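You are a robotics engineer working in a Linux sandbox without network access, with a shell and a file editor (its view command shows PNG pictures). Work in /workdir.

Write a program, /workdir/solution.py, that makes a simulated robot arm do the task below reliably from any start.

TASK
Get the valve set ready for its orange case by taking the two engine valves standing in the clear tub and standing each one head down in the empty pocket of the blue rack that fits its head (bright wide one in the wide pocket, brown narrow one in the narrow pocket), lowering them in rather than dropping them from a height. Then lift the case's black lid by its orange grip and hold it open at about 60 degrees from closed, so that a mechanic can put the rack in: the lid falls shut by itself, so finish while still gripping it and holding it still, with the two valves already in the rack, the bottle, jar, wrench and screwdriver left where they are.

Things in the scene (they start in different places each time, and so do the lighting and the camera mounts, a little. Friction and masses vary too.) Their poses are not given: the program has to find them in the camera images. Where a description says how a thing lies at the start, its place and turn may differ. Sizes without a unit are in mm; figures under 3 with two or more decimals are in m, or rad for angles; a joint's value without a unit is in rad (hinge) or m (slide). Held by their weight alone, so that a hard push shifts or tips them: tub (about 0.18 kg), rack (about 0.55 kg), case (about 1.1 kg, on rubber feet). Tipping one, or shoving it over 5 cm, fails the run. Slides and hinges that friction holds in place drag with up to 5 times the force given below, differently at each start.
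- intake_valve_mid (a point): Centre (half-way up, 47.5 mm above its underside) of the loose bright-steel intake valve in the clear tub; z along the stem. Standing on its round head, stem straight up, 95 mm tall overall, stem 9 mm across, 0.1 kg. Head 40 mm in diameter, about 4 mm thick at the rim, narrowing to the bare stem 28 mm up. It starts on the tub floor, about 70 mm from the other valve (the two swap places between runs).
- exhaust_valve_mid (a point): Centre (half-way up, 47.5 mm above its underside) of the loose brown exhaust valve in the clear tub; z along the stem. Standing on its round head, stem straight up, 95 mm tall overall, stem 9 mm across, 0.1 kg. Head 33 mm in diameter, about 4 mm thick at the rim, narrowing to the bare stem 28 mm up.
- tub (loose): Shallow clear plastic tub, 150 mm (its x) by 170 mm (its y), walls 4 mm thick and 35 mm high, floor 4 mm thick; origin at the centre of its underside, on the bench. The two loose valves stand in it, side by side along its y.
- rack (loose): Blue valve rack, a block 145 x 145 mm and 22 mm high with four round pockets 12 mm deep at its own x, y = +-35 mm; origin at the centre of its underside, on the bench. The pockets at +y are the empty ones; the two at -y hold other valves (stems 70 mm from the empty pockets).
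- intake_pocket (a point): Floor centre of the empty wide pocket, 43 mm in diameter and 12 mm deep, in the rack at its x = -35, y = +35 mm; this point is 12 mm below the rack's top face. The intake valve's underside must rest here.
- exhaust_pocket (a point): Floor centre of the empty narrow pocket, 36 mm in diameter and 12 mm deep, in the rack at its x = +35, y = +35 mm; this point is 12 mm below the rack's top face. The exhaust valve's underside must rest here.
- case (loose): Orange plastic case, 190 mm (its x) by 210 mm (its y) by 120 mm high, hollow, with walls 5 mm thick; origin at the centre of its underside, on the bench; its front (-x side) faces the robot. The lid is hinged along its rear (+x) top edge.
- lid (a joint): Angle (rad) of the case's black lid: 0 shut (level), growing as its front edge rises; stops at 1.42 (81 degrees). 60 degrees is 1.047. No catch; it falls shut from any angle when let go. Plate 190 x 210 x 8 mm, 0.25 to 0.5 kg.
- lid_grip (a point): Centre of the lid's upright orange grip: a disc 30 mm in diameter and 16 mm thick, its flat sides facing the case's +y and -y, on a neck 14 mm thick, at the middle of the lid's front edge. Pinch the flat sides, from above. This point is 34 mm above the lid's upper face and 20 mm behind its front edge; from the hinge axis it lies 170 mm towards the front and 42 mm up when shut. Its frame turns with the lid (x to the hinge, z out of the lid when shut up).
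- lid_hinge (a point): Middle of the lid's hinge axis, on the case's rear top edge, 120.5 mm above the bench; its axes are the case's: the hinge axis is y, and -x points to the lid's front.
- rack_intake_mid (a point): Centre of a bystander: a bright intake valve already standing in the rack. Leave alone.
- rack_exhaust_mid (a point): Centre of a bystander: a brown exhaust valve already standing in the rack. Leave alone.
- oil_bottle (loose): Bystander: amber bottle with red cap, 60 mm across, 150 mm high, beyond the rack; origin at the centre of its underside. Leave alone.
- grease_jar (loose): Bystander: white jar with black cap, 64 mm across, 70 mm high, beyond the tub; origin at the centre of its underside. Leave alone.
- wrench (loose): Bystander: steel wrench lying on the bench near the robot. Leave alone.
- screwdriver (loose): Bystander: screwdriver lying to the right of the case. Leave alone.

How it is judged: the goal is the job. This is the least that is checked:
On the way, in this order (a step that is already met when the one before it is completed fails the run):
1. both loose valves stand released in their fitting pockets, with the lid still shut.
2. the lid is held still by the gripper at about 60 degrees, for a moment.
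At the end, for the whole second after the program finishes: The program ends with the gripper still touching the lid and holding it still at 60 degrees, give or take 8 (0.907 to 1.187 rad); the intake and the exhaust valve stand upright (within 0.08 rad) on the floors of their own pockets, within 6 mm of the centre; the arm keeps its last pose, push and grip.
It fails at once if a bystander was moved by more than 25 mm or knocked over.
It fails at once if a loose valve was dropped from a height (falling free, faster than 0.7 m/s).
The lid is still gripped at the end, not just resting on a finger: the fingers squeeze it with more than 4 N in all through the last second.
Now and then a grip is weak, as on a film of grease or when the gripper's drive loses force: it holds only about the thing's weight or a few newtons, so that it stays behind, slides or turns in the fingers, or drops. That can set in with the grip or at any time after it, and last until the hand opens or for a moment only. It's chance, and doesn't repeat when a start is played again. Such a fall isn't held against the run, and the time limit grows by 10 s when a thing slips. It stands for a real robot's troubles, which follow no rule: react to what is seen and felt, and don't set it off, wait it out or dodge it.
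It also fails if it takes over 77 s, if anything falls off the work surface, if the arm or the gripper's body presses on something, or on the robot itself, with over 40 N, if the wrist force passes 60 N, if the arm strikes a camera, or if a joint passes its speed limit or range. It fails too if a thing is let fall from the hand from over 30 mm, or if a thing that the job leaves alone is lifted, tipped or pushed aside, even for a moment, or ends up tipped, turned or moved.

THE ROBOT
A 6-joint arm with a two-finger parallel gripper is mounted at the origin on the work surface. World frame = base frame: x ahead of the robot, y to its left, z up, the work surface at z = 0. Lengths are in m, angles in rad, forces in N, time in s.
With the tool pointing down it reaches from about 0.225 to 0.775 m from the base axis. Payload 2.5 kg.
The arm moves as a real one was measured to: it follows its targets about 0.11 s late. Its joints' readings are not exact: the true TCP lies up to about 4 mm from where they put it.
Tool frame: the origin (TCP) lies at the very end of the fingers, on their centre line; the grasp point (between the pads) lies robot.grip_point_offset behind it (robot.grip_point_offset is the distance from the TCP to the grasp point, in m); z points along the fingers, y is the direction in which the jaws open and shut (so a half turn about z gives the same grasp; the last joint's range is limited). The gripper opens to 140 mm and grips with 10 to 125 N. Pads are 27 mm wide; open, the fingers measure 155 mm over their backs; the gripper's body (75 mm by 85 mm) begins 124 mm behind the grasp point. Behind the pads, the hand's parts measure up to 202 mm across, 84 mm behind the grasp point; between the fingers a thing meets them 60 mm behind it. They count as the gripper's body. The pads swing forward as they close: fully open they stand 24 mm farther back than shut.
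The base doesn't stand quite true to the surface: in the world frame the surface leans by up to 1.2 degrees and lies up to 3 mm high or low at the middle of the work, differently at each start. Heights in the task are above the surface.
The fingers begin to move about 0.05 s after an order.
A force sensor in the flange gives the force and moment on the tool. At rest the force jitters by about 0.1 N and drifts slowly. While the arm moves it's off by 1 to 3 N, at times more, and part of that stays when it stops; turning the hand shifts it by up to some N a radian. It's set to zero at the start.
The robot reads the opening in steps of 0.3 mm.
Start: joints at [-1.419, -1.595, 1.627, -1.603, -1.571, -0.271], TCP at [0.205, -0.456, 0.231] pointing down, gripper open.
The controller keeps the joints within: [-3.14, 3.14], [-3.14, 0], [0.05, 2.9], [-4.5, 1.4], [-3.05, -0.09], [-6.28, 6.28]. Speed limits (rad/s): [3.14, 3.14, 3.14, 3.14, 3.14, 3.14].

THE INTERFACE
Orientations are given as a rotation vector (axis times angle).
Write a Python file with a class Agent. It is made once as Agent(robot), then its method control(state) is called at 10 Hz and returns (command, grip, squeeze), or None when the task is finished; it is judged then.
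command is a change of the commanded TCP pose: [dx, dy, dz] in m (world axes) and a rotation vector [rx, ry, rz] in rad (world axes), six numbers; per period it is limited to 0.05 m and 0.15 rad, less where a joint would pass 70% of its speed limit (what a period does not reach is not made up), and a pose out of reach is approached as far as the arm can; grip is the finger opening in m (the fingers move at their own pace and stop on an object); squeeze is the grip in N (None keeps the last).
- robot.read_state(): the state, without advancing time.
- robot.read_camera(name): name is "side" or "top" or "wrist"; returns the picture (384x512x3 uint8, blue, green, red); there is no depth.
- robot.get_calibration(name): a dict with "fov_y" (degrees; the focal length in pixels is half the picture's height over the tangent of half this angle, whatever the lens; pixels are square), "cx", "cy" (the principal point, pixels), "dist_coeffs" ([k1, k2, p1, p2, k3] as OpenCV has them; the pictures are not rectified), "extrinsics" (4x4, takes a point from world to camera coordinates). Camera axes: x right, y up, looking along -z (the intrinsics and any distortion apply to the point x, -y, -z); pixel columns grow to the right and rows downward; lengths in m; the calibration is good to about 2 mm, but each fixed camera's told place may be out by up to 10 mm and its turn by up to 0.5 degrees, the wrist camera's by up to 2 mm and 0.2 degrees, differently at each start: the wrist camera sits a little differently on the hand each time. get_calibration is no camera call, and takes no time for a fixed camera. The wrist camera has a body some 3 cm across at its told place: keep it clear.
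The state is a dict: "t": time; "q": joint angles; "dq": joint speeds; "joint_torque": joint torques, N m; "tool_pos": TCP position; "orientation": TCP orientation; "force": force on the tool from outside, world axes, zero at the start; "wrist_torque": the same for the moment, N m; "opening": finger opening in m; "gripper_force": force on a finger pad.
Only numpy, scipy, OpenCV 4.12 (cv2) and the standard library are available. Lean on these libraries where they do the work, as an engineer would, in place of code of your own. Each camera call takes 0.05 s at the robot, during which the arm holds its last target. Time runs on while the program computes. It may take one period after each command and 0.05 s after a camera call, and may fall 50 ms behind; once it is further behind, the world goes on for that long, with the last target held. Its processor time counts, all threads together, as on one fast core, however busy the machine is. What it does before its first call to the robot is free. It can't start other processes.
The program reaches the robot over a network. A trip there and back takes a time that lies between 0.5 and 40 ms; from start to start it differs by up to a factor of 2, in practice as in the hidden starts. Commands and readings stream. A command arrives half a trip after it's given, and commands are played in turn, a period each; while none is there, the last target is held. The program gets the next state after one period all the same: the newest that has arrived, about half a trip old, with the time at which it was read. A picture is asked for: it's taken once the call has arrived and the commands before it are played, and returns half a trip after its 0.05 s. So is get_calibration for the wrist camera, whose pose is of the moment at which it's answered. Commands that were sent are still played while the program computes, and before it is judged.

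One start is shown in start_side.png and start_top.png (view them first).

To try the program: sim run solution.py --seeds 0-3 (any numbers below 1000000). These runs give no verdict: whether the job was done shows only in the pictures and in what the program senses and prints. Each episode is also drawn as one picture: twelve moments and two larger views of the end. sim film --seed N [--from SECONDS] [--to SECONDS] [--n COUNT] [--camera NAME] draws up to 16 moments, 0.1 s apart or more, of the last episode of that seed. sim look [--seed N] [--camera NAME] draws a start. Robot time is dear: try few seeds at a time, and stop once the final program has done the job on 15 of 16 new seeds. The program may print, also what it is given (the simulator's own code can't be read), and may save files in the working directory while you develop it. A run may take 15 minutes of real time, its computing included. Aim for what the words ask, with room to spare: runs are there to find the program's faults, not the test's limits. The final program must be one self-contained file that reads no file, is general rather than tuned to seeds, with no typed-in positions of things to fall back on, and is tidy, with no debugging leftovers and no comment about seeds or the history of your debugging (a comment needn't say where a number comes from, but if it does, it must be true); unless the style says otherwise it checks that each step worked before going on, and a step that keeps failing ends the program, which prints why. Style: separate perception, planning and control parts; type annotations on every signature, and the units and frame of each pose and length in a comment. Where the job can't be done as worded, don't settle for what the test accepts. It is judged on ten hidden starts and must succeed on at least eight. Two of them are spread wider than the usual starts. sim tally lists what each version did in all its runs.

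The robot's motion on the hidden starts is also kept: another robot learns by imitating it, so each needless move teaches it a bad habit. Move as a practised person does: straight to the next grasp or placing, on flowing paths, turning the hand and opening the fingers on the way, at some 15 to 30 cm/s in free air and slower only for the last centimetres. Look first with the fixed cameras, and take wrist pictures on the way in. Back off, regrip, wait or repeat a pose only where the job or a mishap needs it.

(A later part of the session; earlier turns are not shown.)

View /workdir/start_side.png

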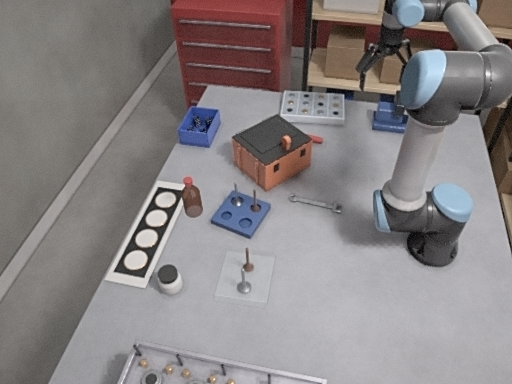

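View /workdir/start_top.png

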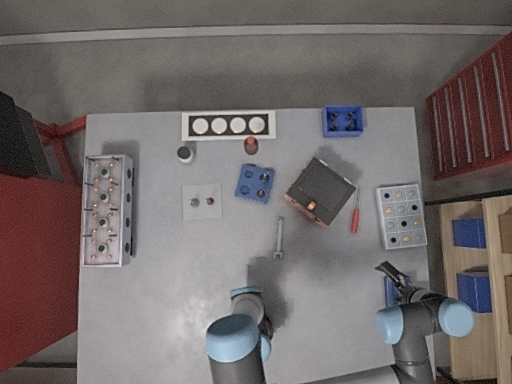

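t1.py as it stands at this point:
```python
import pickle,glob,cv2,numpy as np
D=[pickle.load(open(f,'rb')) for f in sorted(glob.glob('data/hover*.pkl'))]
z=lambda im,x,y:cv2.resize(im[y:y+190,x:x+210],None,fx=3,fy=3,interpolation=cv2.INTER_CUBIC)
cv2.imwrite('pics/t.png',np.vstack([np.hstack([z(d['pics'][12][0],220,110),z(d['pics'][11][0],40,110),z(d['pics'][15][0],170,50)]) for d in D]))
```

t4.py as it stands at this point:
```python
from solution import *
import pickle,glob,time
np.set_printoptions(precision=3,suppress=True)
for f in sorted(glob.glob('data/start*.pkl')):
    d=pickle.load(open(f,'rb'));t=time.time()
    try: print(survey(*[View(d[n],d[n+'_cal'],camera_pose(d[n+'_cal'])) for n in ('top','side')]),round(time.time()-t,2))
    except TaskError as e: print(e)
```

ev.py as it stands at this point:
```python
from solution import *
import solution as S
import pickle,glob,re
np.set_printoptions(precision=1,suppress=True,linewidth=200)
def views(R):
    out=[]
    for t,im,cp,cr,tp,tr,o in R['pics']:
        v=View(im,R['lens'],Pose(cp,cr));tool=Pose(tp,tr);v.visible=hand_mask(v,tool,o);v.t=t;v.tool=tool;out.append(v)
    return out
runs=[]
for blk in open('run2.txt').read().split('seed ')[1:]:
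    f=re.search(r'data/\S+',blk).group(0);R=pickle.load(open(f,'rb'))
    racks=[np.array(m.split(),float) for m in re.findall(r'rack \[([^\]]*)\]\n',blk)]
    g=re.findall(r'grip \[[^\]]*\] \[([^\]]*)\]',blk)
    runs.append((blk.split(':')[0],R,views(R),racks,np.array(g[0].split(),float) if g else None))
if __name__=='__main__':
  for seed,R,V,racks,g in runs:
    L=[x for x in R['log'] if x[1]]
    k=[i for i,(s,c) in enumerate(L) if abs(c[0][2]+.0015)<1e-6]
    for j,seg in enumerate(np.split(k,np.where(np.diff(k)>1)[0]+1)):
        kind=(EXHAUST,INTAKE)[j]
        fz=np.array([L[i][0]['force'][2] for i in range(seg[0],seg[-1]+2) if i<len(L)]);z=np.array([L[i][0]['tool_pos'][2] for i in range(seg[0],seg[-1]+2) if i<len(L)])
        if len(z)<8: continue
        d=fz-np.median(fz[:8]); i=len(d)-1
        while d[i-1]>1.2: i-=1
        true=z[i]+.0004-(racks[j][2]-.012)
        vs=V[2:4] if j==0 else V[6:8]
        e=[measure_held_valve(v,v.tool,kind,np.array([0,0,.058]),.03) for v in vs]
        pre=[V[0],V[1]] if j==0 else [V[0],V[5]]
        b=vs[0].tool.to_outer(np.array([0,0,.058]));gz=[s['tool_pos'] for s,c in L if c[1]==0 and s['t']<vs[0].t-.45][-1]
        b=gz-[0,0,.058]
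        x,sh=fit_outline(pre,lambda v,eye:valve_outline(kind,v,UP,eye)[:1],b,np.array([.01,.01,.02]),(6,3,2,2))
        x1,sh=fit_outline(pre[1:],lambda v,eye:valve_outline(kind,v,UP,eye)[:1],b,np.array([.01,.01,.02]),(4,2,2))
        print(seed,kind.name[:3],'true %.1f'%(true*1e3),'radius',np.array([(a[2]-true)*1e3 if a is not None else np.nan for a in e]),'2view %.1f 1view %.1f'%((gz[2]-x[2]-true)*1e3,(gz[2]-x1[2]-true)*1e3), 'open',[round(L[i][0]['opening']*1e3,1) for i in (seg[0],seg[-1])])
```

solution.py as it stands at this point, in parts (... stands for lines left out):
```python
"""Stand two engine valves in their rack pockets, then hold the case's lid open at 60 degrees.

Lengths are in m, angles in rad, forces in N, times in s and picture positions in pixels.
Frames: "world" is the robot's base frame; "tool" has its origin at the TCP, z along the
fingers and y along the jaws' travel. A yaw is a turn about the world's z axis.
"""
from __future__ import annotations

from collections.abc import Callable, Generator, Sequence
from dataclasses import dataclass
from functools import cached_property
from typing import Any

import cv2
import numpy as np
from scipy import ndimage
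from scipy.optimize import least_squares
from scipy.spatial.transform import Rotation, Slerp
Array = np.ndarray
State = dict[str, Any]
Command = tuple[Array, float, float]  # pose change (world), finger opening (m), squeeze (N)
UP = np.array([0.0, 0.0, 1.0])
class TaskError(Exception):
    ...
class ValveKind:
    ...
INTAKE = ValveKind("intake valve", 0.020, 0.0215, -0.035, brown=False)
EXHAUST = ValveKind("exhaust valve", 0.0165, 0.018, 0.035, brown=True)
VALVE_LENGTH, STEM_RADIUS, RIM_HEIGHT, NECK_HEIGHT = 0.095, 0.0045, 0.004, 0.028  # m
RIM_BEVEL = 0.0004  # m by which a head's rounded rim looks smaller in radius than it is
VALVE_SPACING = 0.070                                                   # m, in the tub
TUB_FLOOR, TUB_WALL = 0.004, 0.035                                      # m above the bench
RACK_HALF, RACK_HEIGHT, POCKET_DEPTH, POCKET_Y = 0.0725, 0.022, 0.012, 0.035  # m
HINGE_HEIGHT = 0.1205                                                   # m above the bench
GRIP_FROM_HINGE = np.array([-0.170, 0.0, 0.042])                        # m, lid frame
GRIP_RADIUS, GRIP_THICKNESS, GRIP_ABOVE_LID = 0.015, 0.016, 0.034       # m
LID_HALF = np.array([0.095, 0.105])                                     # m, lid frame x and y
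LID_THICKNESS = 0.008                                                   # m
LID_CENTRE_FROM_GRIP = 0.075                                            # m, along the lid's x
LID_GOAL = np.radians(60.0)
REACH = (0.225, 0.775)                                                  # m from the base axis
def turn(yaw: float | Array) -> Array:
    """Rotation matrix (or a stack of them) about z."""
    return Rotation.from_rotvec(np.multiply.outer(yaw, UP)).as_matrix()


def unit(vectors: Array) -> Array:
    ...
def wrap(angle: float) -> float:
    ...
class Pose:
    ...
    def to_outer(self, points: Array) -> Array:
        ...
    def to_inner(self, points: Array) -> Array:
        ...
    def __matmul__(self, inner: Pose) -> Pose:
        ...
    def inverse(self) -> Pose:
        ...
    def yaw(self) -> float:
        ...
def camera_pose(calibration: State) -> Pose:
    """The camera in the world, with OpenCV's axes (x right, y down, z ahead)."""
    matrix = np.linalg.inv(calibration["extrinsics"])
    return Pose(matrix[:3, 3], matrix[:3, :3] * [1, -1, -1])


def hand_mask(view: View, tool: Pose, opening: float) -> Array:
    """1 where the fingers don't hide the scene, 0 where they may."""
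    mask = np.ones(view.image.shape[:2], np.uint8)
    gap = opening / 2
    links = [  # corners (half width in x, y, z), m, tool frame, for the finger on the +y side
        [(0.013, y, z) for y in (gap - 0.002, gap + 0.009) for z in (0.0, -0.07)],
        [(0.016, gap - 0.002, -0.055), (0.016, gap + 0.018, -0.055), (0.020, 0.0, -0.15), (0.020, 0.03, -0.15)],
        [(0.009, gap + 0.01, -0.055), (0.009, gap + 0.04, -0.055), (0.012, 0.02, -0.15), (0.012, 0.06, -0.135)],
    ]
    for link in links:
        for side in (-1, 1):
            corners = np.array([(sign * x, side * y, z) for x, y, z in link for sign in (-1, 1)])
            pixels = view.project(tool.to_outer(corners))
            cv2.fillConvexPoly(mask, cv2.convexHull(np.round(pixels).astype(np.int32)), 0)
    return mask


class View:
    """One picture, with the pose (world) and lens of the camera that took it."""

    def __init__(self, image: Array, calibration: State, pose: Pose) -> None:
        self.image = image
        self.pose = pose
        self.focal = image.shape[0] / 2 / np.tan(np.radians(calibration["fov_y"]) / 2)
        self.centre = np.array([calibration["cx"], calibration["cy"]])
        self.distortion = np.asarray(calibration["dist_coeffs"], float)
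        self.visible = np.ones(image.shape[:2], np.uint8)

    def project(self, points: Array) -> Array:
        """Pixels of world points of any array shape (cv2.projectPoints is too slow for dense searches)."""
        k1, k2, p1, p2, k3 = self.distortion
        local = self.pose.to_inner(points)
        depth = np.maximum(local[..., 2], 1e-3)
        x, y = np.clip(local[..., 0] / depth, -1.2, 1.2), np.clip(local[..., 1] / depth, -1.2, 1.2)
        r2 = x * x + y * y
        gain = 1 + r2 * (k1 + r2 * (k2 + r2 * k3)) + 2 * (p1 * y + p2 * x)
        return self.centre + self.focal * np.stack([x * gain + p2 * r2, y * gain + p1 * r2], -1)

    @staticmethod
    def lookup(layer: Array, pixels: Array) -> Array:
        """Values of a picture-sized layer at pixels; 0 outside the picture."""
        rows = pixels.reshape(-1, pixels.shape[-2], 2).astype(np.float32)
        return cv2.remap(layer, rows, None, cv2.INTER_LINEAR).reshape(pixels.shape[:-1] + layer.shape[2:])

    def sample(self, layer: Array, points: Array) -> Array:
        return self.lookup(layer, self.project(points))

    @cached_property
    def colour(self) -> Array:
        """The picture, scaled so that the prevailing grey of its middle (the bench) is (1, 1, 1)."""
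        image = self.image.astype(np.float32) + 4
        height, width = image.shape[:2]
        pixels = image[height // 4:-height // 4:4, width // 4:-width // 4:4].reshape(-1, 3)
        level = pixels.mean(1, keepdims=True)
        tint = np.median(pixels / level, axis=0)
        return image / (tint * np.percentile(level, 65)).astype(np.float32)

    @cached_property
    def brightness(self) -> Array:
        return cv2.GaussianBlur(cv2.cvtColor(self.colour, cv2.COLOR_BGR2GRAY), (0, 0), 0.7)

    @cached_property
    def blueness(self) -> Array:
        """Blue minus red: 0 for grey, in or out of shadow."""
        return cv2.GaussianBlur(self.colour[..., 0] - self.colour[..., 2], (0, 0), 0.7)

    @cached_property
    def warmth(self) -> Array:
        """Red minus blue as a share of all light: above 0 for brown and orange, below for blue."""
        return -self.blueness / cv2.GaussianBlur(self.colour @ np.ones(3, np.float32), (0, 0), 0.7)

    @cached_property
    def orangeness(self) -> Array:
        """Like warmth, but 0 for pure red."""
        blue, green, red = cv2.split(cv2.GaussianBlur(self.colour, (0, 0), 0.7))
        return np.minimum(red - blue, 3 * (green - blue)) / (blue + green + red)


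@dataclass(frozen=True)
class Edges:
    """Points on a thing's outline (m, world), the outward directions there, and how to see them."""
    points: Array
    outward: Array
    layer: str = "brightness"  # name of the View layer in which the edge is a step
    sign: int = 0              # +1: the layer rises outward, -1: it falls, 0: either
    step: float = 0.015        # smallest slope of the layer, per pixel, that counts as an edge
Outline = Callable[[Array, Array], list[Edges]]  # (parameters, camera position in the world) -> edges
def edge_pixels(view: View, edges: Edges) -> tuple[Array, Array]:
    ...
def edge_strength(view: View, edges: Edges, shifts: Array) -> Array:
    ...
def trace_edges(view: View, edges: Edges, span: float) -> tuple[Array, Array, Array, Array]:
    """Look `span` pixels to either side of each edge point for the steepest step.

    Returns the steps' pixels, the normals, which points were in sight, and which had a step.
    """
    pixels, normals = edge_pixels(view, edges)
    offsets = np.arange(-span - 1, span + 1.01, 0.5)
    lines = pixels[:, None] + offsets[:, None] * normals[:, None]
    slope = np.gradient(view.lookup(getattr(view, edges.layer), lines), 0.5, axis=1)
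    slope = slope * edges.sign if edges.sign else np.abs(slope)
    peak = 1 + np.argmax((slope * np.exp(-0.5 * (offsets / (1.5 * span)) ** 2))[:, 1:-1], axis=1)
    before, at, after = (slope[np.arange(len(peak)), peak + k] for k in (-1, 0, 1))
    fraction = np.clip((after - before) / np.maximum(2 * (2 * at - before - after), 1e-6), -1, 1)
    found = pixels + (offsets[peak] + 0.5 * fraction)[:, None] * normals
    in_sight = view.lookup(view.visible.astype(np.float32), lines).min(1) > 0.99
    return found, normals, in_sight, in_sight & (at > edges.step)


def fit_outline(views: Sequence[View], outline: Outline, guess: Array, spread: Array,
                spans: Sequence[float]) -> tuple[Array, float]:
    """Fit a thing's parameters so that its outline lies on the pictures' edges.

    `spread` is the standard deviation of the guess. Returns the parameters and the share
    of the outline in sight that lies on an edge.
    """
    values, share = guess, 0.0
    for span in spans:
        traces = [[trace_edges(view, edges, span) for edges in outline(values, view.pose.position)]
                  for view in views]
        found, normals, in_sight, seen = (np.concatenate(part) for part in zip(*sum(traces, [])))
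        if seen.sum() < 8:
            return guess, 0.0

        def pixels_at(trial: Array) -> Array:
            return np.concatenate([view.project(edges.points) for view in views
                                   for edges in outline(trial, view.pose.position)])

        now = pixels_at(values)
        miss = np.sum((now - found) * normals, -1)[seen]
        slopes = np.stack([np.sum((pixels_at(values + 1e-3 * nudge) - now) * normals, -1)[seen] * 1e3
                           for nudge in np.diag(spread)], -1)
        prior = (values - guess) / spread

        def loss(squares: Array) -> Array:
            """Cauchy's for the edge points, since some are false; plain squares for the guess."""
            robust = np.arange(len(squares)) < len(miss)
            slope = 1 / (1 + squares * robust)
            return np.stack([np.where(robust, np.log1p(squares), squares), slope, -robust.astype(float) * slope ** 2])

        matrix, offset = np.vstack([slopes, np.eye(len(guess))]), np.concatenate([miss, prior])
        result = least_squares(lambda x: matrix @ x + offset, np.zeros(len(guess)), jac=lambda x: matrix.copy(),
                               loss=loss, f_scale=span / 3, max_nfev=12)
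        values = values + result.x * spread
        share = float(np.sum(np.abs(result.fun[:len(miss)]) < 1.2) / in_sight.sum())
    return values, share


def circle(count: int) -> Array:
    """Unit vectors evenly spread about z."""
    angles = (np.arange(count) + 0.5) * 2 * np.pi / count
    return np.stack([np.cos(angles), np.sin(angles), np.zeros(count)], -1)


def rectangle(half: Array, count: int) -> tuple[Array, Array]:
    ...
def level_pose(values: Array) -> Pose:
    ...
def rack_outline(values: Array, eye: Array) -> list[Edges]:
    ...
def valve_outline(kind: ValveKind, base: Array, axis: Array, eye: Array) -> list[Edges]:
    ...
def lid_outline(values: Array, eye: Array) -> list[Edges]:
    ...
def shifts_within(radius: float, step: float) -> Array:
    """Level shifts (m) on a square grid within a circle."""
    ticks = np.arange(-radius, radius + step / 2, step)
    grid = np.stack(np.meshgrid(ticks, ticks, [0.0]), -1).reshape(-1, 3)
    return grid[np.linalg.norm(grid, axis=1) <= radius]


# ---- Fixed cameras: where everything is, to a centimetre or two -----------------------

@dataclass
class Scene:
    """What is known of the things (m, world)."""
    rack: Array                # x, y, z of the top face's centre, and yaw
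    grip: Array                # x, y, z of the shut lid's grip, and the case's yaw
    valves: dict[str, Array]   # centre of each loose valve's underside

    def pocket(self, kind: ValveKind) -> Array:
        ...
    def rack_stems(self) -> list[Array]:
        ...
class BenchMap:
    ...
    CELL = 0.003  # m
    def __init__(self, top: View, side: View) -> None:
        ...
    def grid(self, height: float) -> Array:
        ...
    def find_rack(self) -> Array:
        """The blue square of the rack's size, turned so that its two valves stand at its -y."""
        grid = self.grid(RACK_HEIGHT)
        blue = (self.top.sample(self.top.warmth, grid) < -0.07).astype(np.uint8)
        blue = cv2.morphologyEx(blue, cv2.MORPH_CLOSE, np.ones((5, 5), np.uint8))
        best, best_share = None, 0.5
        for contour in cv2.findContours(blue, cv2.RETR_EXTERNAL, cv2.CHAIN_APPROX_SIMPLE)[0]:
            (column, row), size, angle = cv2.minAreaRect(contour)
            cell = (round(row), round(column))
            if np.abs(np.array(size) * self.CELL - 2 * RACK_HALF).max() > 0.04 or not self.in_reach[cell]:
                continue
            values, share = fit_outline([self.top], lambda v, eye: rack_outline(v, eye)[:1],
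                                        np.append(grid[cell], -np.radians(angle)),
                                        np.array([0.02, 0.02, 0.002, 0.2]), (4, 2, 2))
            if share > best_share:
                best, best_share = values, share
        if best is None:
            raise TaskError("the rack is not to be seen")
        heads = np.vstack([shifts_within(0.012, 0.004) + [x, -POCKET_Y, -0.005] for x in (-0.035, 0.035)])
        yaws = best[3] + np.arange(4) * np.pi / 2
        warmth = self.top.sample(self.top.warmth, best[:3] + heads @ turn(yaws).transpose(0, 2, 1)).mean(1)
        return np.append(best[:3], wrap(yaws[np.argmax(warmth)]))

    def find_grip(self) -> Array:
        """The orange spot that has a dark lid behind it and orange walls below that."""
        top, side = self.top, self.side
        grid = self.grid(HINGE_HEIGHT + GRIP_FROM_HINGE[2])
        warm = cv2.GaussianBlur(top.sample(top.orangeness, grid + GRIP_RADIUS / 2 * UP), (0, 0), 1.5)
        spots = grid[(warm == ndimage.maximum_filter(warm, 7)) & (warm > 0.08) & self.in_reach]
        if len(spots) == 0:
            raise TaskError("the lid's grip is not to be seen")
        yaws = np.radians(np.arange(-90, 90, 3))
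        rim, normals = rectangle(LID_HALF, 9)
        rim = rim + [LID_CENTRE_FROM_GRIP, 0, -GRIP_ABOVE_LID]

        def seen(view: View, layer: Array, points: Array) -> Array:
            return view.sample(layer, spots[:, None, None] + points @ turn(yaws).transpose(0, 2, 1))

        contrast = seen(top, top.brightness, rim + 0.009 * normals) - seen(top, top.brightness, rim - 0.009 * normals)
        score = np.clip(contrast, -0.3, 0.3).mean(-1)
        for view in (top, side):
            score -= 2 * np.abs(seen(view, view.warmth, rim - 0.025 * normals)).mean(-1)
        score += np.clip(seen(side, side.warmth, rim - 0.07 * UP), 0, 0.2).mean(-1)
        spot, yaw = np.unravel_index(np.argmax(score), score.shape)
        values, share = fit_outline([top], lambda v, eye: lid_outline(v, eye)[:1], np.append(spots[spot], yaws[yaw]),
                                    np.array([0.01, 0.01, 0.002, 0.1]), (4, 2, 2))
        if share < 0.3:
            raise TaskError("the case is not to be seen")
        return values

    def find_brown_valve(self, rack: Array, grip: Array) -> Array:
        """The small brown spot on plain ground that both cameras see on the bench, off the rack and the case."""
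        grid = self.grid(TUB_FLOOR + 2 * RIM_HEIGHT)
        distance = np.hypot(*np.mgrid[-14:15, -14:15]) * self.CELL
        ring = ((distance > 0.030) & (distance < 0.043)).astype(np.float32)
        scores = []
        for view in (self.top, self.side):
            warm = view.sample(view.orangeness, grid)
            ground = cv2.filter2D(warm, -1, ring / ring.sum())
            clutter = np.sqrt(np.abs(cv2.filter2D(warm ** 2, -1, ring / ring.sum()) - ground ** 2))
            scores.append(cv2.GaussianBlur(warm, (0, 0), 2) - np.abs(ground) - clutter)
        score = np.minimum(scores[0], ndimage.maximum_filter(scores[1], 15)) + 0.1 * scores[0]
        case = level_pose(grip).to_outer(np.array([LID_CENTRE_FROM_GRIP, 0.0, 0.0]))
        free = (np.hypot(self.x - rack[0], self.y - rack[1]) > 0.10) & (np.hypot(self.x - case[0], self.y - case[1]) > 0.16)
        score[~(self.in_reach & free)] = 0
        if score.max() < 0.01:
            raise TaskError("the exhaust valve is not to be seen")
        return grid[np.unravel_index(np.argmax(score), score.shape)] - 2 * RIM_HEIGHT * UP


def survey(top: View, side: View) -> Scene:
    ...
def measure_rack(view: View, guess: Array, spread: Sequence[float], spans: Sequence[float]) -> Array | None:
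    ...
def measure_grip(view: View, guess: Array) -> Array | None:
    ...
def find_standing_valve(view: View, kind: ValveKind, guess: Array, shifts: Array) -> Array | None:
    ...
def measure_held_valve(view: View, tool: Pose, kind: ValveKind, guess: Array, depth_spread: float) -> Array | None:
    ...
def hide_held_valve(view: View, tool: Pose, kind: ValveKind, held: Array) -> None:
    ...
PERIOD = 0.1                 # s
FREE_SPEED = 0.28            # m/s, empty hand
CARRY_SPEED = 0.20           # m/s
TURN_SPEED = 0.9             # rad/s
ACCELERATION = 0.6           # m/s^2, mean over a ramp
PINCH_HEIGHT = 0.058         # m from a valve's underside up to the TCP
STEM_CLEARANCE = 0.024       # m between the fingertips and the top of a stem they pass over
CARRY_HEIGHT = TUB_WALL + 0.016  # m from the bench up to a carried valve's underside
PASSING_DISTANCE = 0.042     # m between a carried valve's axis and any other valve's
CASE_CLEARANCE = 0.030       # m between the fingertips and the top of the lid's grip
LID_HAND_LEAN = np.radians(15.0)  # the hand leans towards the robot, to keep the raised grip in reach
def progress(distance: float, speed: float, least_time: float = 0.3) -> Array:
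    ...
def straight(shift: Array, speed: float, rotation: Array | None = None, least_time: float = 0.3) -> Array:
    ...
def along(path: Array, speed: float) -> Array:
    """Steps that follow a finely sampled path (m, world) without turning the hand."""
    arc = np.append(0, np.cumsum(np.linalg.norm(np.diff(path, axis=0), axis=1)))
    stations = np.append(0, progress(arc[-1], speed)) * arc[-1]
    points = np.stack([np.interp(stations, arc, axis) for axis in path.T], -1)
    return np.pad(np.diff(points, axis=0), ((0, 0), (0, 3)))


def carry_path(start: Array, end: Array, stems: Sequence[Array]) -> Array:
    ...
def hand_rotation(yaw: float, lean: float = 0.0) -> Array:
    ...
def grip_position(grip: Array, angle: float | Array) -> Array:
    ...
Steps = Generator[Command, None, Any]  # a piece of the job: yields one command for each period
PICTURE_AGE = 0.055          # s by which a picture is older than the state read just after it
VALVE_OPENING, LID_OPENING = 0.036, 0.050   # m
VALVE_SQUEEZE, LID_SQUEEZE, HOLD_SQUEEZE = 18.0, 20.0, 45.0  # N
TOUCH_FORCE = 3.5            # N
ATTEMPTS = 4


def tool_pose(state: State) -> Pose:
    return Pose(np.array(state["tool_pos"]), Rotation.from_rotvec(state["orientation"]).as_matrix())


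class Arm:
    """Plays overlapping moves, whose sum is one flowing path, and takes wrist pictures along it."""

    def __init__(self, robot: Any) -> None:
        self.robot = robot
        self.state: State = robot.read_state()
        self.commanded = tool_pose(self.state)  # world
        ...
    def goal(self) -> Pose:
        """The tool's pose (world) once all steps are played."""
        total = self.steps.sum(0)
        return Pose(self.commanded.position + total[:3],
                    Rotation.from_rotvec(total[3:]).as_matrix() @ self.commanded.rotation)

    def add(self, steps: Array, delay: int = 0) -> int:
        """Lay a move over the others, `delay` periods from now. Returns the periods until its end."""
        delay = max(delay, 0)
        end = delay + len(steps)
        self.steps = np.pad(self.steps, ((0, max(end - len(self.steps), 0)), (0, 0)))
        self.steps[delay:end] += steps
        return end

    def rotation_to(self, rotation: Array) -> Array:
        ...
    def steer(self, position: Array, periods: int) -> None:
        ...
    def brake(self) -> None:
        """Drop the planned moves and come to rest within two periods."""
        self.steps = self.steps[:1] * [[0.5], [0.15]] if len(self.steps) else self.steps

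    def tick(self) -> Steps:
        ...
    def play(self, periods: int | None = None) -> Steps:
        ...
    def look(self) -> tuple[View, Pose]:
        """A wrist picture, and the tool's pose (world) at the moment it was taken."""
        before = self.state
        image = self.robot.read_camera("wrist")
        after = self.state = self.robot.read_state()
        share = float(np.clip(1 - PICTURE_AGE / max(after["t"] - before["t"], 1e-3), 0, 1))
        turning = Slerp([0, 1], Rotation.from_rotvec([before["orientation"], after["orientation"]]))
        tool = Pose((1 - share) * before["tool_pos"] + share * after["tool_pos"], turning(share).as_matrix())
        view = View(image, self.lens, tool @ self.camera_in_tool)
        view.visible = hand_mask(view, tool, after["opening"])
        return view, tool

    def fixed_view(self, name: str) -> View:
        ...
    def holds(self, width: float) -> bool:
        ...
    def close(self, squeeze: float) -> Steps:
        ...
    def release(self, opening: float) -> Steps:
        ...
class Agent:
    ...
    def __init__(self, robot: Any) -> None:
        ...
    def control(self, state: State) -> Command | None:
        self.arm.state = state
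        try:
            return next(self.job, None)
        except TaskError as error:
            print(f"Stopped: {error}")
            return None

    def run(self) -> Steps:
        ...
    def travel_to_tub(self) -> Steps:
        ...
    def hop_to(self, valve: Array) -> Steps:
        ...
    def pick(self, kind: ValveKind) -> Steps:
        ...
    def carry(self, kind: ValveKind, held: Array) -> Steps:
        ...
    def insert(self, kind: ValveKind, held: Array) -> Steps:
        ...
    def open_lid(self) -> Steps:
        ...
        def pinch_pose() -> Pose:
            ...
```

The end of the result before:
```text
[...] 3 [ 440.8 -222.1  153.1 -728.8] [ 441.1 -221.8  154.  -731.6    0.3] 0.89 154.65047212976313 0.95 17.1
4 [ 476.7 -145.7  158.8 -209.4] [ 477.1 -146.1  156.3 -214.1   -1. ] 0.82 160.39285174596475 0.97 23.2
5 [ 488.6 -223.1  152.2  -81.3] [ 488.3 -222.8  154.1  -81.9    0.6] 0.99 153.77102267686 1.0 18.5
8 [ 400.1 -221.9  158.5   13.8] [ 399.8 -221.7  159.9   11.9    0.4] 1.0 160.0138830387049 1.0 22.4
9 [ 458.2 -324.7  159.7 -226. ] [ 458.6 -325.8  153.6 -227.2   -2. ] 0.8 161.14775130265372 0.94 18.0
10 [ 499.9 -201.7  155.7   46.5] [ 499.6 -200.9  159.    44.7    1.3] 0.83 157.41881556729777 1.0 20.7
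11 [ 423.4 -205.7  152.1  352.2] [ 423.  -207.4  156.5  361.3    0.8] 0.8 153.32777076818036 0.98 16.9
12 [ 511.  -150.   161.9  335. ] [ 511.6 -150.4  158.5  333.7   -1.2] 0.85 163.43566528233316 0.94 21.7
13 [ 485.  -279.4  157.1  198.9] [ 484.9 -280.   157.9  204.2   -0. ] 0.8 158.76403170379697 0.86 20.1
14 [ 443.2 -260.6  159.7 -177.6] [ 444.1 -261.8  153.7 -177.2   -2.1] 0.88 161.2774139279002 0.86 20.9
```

```bash
cd /workdir; cat > t8.py <<'E'
from ev import *
def lo(v,eye):
    hinge=level_pose(v); hinge=Pose(hinge.to_outer(-GRIP_FROM_HINGE),hinge.rotation@Rotation.from_rotvec([0,v[4],0]).as_matrix())
    p,n=rectangle(LID_HALF-.001,16);p=p+[LID_CENTRE_FROM_GRIP,0,-GRIP_ABOVE_LID]+GRIP_FROM_HINGE
    return [Edges(hinge.to_outer(p),n@hinge.rotation.T,'brightness',1)]
ims=[]
for seed,R,V,racks,g in runs:
    if g is None: continue
    g0,s0=fit_outline([V[9]],lo,np.r_[g,0],np.array([.01,.01,.01,.03,1e-5]),(5,3,2,2))
    g1,s1=fit_outline([V[10]],lo,g0,np.array([.01,.01,.002,.03,1e-5]),(5,3,2,2))
    v=V[11]
    A=np.radians(np.arange(30,75,.5));sc=[edge_strength(v,lo(np.r_[g0[:4],a],0)[0],np.zeros((1,3)))[0] for a in A]
    x,sh=fit_outline([v],lo,np.r_[g0[:4],A[np.argmax(sc)]],np.array([.004,.004,.001,.02,.1]),(6,3,2,2))
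    c=[s['tool_pos'] for s,c in R['log']][-1]
    print(seed,'scan',round(np.degrees(A[np.argmax(sc)]),1),round(max(sc),2),'fit %.1f'%np.degrees(x[4]),round(sh,2),'shift',(x-g0)[:4]*1e3,(g1-g0)[:4]*1e3,R['log'][-1][0]['force']-R['log'][-45][0]['force'])
    im=v.image.copy()
    for p in v.project(lo(x,0)[0].points): cv2.circle(im,tuple(np.round(p).astype(int)),1,(0,255,255),-1)
    ims.append(im)
cv2.imwrite('pics/t.png',np.vstack([np.hstack(ims[i:i+3]) for i in (0,3,6)]))
E
python3 t8.py
```

View /workdir/pics/t.png

```text
3 scan 58.0 0.37 fit 55.0 0.98 shift [ 5.6 -5.6 -0.1 16.1] [ 0.9 -0.2 -0.5 -4.3] [-0.1  2.6 -3. ]
4 scan 58.0 0.72 fit 60.5 0.81 shift [ 0.9 -1.7  0.2  1.3] [ 0.7 -1.2  0.  -3.2] [-3.9  0.1 -2.8]
5 scan 58.0 0.44 fit 56.6 1.0 shift [ 4.1 -1.  -0.9 11.3] [-0.3  0.3 -0.1 -2.9] [-2.   0.8 -5.3]
8 scan 57.5 0.76 fit 57.6 1.0 shift [ 0.4 -0.1 -1.4  1.6] [-0.  -0.2 -0.  -0.4] [-5.4 -1.2 -1.7]
9 scan 55.0 0.45 fit 56.1 0.98 shift [ 0.7 -2.7 -0.9 -1. ] [-0.6 -1.7  0.  -1.1] [-1.1  1.3 -4.8]
10 scan 57.5 0.35 fit 55.1 0.92 shift [ 3.3  1.5 -0.9  6.8] [-0.5  1.5 -0.3 -8.3] [-2.2 -0.7 -4. ]
11 scan 57.0 0.31 fit 58.4 1.0 shift [ 2.6 -0.6  1.  -6.6] [-0.7 -1.4  2.4  3. ] [-3.6 -0.6 -0.3]
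12 scan 56.5 0.61 fit 54.7 1.0 shift [ 2.  -0.6 -0.6 -2.9] [ 0.3 -0.9 -0.3 -2.8] [-4.7 -2.1 -1. ]
13 scan 57.0 0.66 fit 58.9 0.87 shift [ 1.  -0.5  0.1  0.5] [-0.6 -0.8  0.5  5.1] [-3.9 -2.1 -7.9]
14 scan 57.5 0.53 fit 54.7 0.94 shift [ 0.5 -1.7 -0.8 -0.1] [-0.3 -1.4 -0.8 -1.6] [-7.  -0.6  3.7]
```

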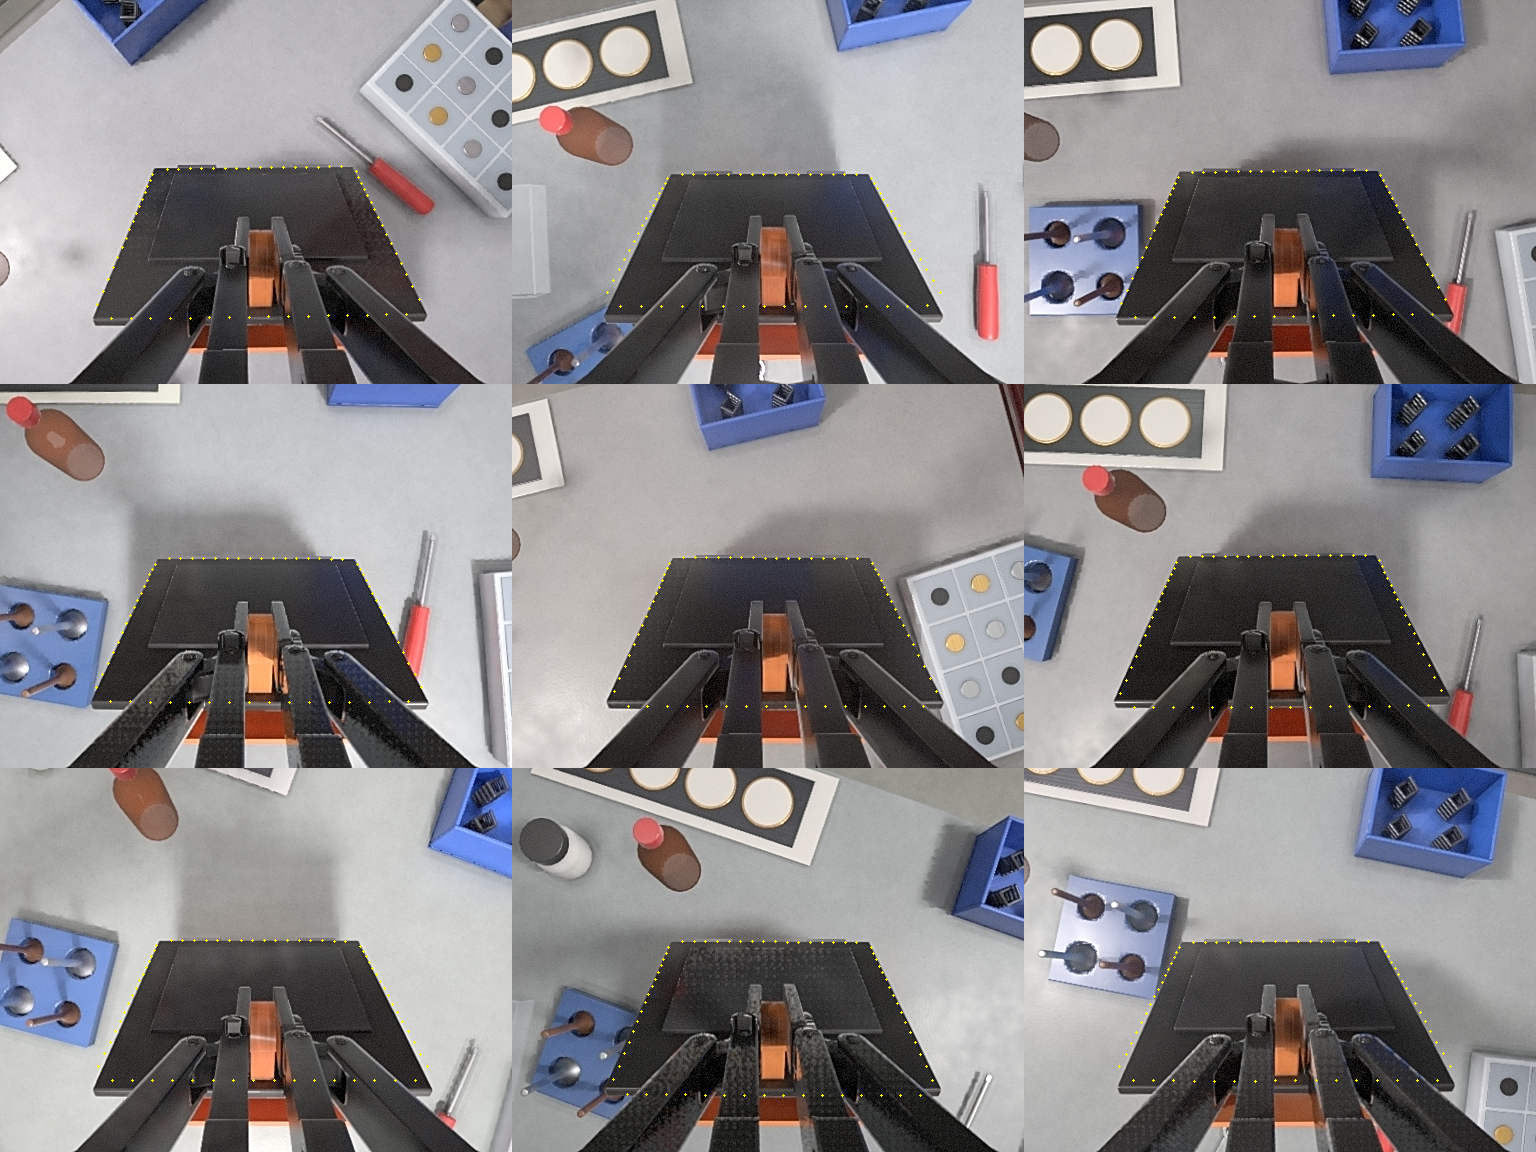

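```bash
cd /workdir; cp solution.py v1.py; sed -i 's/from solution import/from v1 import/; s/import solution as S//' ev.py; cat > solution.py <<'E'
"""Stand two engine valves in their rack pockets, then hold the case's lid open at 60 degrees.

Lengths are in m, angles in rad, forces in N, times in s and picture positions in pixels.
Frames: "world" is the robot's base frame; "tool" has its origin at the TCP, z along the
fingers, y along the jaws' travel and x towards the wrist camera. A yaw is a turn about
the world's z axis.

Perception finds the things with the fixed cameras and measures them by fitting their
outlines to wrist pictures. Planning turns poses into steps, one for each control period.
Control overlaps those steps into flowing paths, checks each result and recovers from slips.
"""
from __future__ import annotations

from collections.abc import Callable, Generator, Sequence
from dataclasses import dataclass
from functools import cached_property
from typing import Any

import cv2
import numpy as np
from scipy import ndimage
from scipy.optimize import least_squares
from scipy.spatial.transform import Rotation, Slerp

Array = np.ndarray
State = dict[str, Any]
Command = tuple[Array, float, float]  # pose change (m and rad, world), finger opening (m), squeeze (N)

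UP = np.array([0.0, 0.0, 1.0])
LEVEL = np.array([1.0, 1.0, 0.0])  # multiplying by this drops a vector's z


class TaskError(Exception):
    """The job can't go on; the message says why."""


class Mishap(Exception):
    """A step didn't work, and may be tried again."""


# ======================================================================================
# Geometry, and the things as the task describes them
# ======================================================================================

def turn(yaw: float | Array) -> Array:
    """Rotation matrix (or a stack of them) about z."""
    return Rotation.from_rotvec(np.multiply.outer(yaw, UP)).as_matrix()


def pitch(angle: float | Array) -> Array:
    """Rotation matrix (or a stack of them) about y."""
    return Rotation.from_rotvec(np.multiply.outer(angle, [0.0, 1.0, 0.0])).as_matrix()


def unit(vectors: Array) -> Array:
    return vectors / np.maximum(np.linalg.norm(vectors, axis=-1, keepdims=True), 1e-9)


def level_distance(a: Array, b: Array) -> Array:
    """Distance (m) between points as seen from above."""
    return np.linalg.norm(a[..., :2] - b[..., :2], axis=-1)


@dataclass(frozen=True)
class Pose:
    """A frame within another: its origin (m) and rotation matrix."""
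    position: Array
    rotation: Array

    def to_outer(self, points: Array) -> Array:
        return points @ self.rotation.T + self.position

    def to_inner(self, points: Array) -> Array:
        return (points - self.position) @ self.rotation

    def __matmul__(self, inner: Pose) -> Pose:
        return Pose(self.to_outer(inner.position), self.rotation @ inner.rotation)

    def inverse(self) -> Pose:
        return Pose(self.to_inner(np.zeros(3)), self.rotation.T)


def level_pose(values: Array) -> Pose:
    """Pose (world) from x, y, z (m) and yaw."""
    return Pose(values[:3], turn(values[3]))


@dataclass(frozen=True)
class ValveKind:
    name: str
    head_radius: float    # m
    seen_radius: float    # m, of the faceted head as its outline appears in pictures
    pocket_radius: float  # m
    pocket_x: float       # m, rack frame
    brown: bool


@dataclass(frozen=True)
class Valve:
    """Where a valve is, in the world or in the tool frame."""
    base: Array  # m, centre of the head's underside
    axis: Array  # unit vector along the stem

    def moved(self, pose: Pose) -> Valve:
        """The same valve, in the frame within which `pose` is given."""
        return Valve(pose.to_outer(self.base), pose.rotation @ self.axis)

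    @property
    def tilt(self) -> float:
        """Angle of the stem from the frame's z axis."""
        return float(np.arccos(np.clip(self.axis[2], -1, 1)))


INTAKE = ValveKind("intake valve", 0.0200, 0.01985, 0.0215, -0.035, brown=False)
EXHAUST = ValveKind("exhaust valve", 0.0165, 0.01614, 0.0180, 0.035, brown=True)
VALVE_LENGTH, STEM_RADIUS, RIM_HEIGHT = 0.095, 0.0045, 0.004  # m
VALVE_SPACING = 0.070                                         # m between the valves in the tub
TUB_FLOOR, TUB_WALL = 0.004, 0.035                            # m above the bench
RACK_HALF, RACK_HEIGHT = 0.0725, 0.022                        # m
POCKET_Y, POCKET_DEPTH = 0.035, 0.012                         # m, rack frame
HINGE_HEIGHT = 0.1205                                         # m above the bench
GRIP_FROM_HINGE = np.array([-0.170, 0.0, 0.042])              # m, lid frame
LID_FROM_HINGE = np.array([-0.095, 0.0, 0.008])               # m, lid frame: centre of the upper face
LID_HALF, LID_THICKNESS = np.array([0.095, 0.105]), 0.008     # m, lid frame
GRIP_RADIUS, GRIP_THICKNESS = 0.015, 0.016                    # m
BOTTLE_RADIUS, BOTTLE_HEIGHT = 0.030, 0.150                   # m
JAR_RADIUS, JAR_HEIGHT = 0.032, 0.070                         # m
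LID_GOAL = np.radians(60.0)
REACH = (0.225, 0.775)                                        # m from the base axis


def lid_pose(grip: Array, angle: float) -> Pose:
    """The lid's frame (world; origin on the hinge) at an angle, from the shut grip's x, y, z (m) and yaw."""
    return level_pose(grip) @ Pose(-GRIP_FROM_HINGE, pitch(angle))


@dataclass
class Scene:
    """What is known of the things (m, world)."""
    rack: Array                            # x, y, z of the top face's centre, and yaw
    grip: Array                            # x, y, z of the shut lid's grip, and the case's yaw
    valves: dict[ValveKind, Valve]         # the loose valves, where last seen
    bystanders: list[tuple[Array, float]]  # centre and radius of the jar and of the bottle
    tub_floor: float = TUB_FLOOR           # z on which the loose valves stand

    def pocket(self, kind: ValveKind) -> Array:
        """Centre of the mouth of a valve's empty pocket."""
        return level_pose(self.rack).to_outer(np.array([kind.pocket_x, POCKET_Y, 0.0]))

    def other_valves(self, kind: ValveKind) -> list[Array]:
        """Where all valves but one stand."""
        racked = [level_pose(self.rack).to_outer(np.array([x, -POCKET_Y, 0.0])) for x in (-0.035, 0.035)]
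        return racked + [valve.base for other, valve in self.valves.items() if other is not kind]

    def ground(self, points: Array) -> Array:
        """The z that a valve would rest on at each point."""
        on_rack = np.abs(level_pose(self.rack).to_inner(points)[..., :2]).max(-1) < RACK_HALF
        in_pocket = np.minimum(*(level_distance(points, self.pocket(kind)) for kind in (INTAKE, EXHAUST))) < 0.005
        return np.where(on_rack, self.rack[2] - POCKET_DEPTH * in_pocket, self.tub_floor)


# ======================================================================================
# Perception
# ======================================================================================

def camera_pose(calibration: State) -> Pose:
    """The camera in the world, with OpenCV's axes (x right, y down, z ahead)."""
    matrix = np.linalg.inv(calibration["extrinsics"])
    return Pose(matrix[:3, 3], matrix[:3, :3] * [1, -1, -1])


class View:
    """One picture, with the lens and the pose (world) of the camera that took it."""

    def __init__(self, image: Array, calibration: State, pose: Pose) -> None:
        self.image = image
        self.pose = pose
        self.focal = image.shape[0] / 2 / np.tan(np.radians(calibration["fov_y"]) / 2)
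        self.centre = np.array([calibration["cx"], calibration["cy"]])
        self.distortion = np.asarray(calibration["dist_coeffs"], float)
        self.visible = np.ones(image.shape[:2], np.float32)  # 0 where the hand hides the scene
        self.gradients: dict[str, Array] = {}

    def project(self, points: Array) -> Array:
        """Pixels of world points, in any array shape (cv2.projectPoints is too slow for dense searches)."""
        k1, k2, p1, p2, k3 = self.distortion
        local = self.pose.to_inner(points)
        depth = np.maximum(local[..., 2], 1e-3)
        x, y = np.clip(local[..., 0] / depth, -1.2, 1.2), np.clip(local[..., 1] / depth, -1.2, 1.2)
        r2 = x * x + y * y
        gain = 1 + r2 * (k1 + r2 * (k2 + r2 * k3)) + 2 * (p1 * y + p2 * x)
        return self.centre + self.focal * np.stack([x * gain + p2 * r2, y * gain + p1 * r2], -1)

    @staticmethod
    def lookup(layer: Array, pixels: Array) -> Array:
        """Values of a picture-sized layer at pixels; 0 outside the picture."""
        rows = pixels.reshape(-1, pixels.shape[-2], 2).astype(np.float32)
        return cv2.remap(layer, rows, None, cv2.INTER_LINEAR).reshape(pixels.shape[:-1] + layer.shape[2:])

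    def sample(self, layer: Array, points: Array) -> Array:
        """Values of a layer where world points (m) appear."""
        return self.lookup(layer, self.project(points))

    def hide(self, corners: Array) -> None:
        """Mark what a convex body with these corners (m, world) covers."""
        cv2.fillConvexPoly(self.visible, cv2.convexHull(np.round(self.project(corners)).astype(np.int32)), 0)

    def gradient(self, layer: str) -> Array:
        """A layer's slope per pixel, along the columns and the rows."""
        if layer not in self.gradients:
            self.gradients[layer] = cv2.merge([cv2.Sobel(getattr(self, layer), -1, dx, 1 - dx, scale=1 / 8)
                                               for dx in (1, 0)])
        return self.gradients[layer]

    @cached_property
    def colour(self) -> Sequence[Array]:
        """Blue, green and red, scaled so that the prevailing grey of the picture's middle (the bench) is 1."""
        image = cv2.GaussianBlur(self.image.astype(np.float32) + 4, (0, 0), 0.7)
        height, width = image.shape[:2]
        pixels = image[height // 4:-height // 4:4, width // 4:-width // 4:4].reshape(-1, 3)
        level = pixels.mean(1, keepdims=True)
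        grey = np.median(pixels / level, axis=0) * np.percentile(level, 65)
        return [channel / float(scale) for channel, scale in zip(cv2.split(image), grey)]

    @cached_property
    def brightness(self) -> Array:
        blue, green, red = self.colour
        return 0.114 * blue + 0.587 * green + 0.299 * red

    @cached_property
    def blueness(self) -> Array:
        """Blue minus red: 0 for grey, in or out of shadow."""
        return self.colour[0] - self.colour[2]

    @cached_property
    def warmth(self) -> Array:
        """Red minus blue as a share of all light: above 0 for brown, orange and red, below for blue."""
        return -self.blueness / sum(self.colour)

    @cached_property
    def orangeness(self) -> Array:
        """Like warmth, but 0 for pure red."""
        return np.minimum(self.warmth, 3 * (self.colour[1] - self.colour[0]) / sum(self.colour))


def hide_fingers(view: View, tool: Pose, opening: float) -> None:
    """Mark what the fingers cover, given the tool's pose (world) and their opening (m)."""
    gap = opening / 2
    links = [  # corners (half width in x, y, z) in m, tool frame, of the finger on the +y side
        [(0.013, y, z) for y in (gap - 0.001, gap + 0.009) for z in (0.0, -0.07)],
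        [(0.016, gap - 0.001, -0.055), (0.016, gap + 0.018, -0.055), (0.020, 0.0, -0.15), (0.020, 0.03, -0.15)],
        [(0.007, gap + 0.01, -0.055), (0.007, gap + 0.036, -0.055), (0.009, 0.02, -0.14), (0.009, 0.048, -0.135)],
    ]
    for link in links:
        for side in (-1, 1):
            view.hide(tool.to_outer(np.array([(sign * x, side * y, z) for x, y, z in link for sign in (-1, 1)])))


# ---- Matching outlines to pictures -----------------------------------------------------

@dataclass(frozen=True)
class Edges:
    """Points on a thing's outline (m, world), the outward directions there, and how to see them."""
    points: Array
    outward: Array
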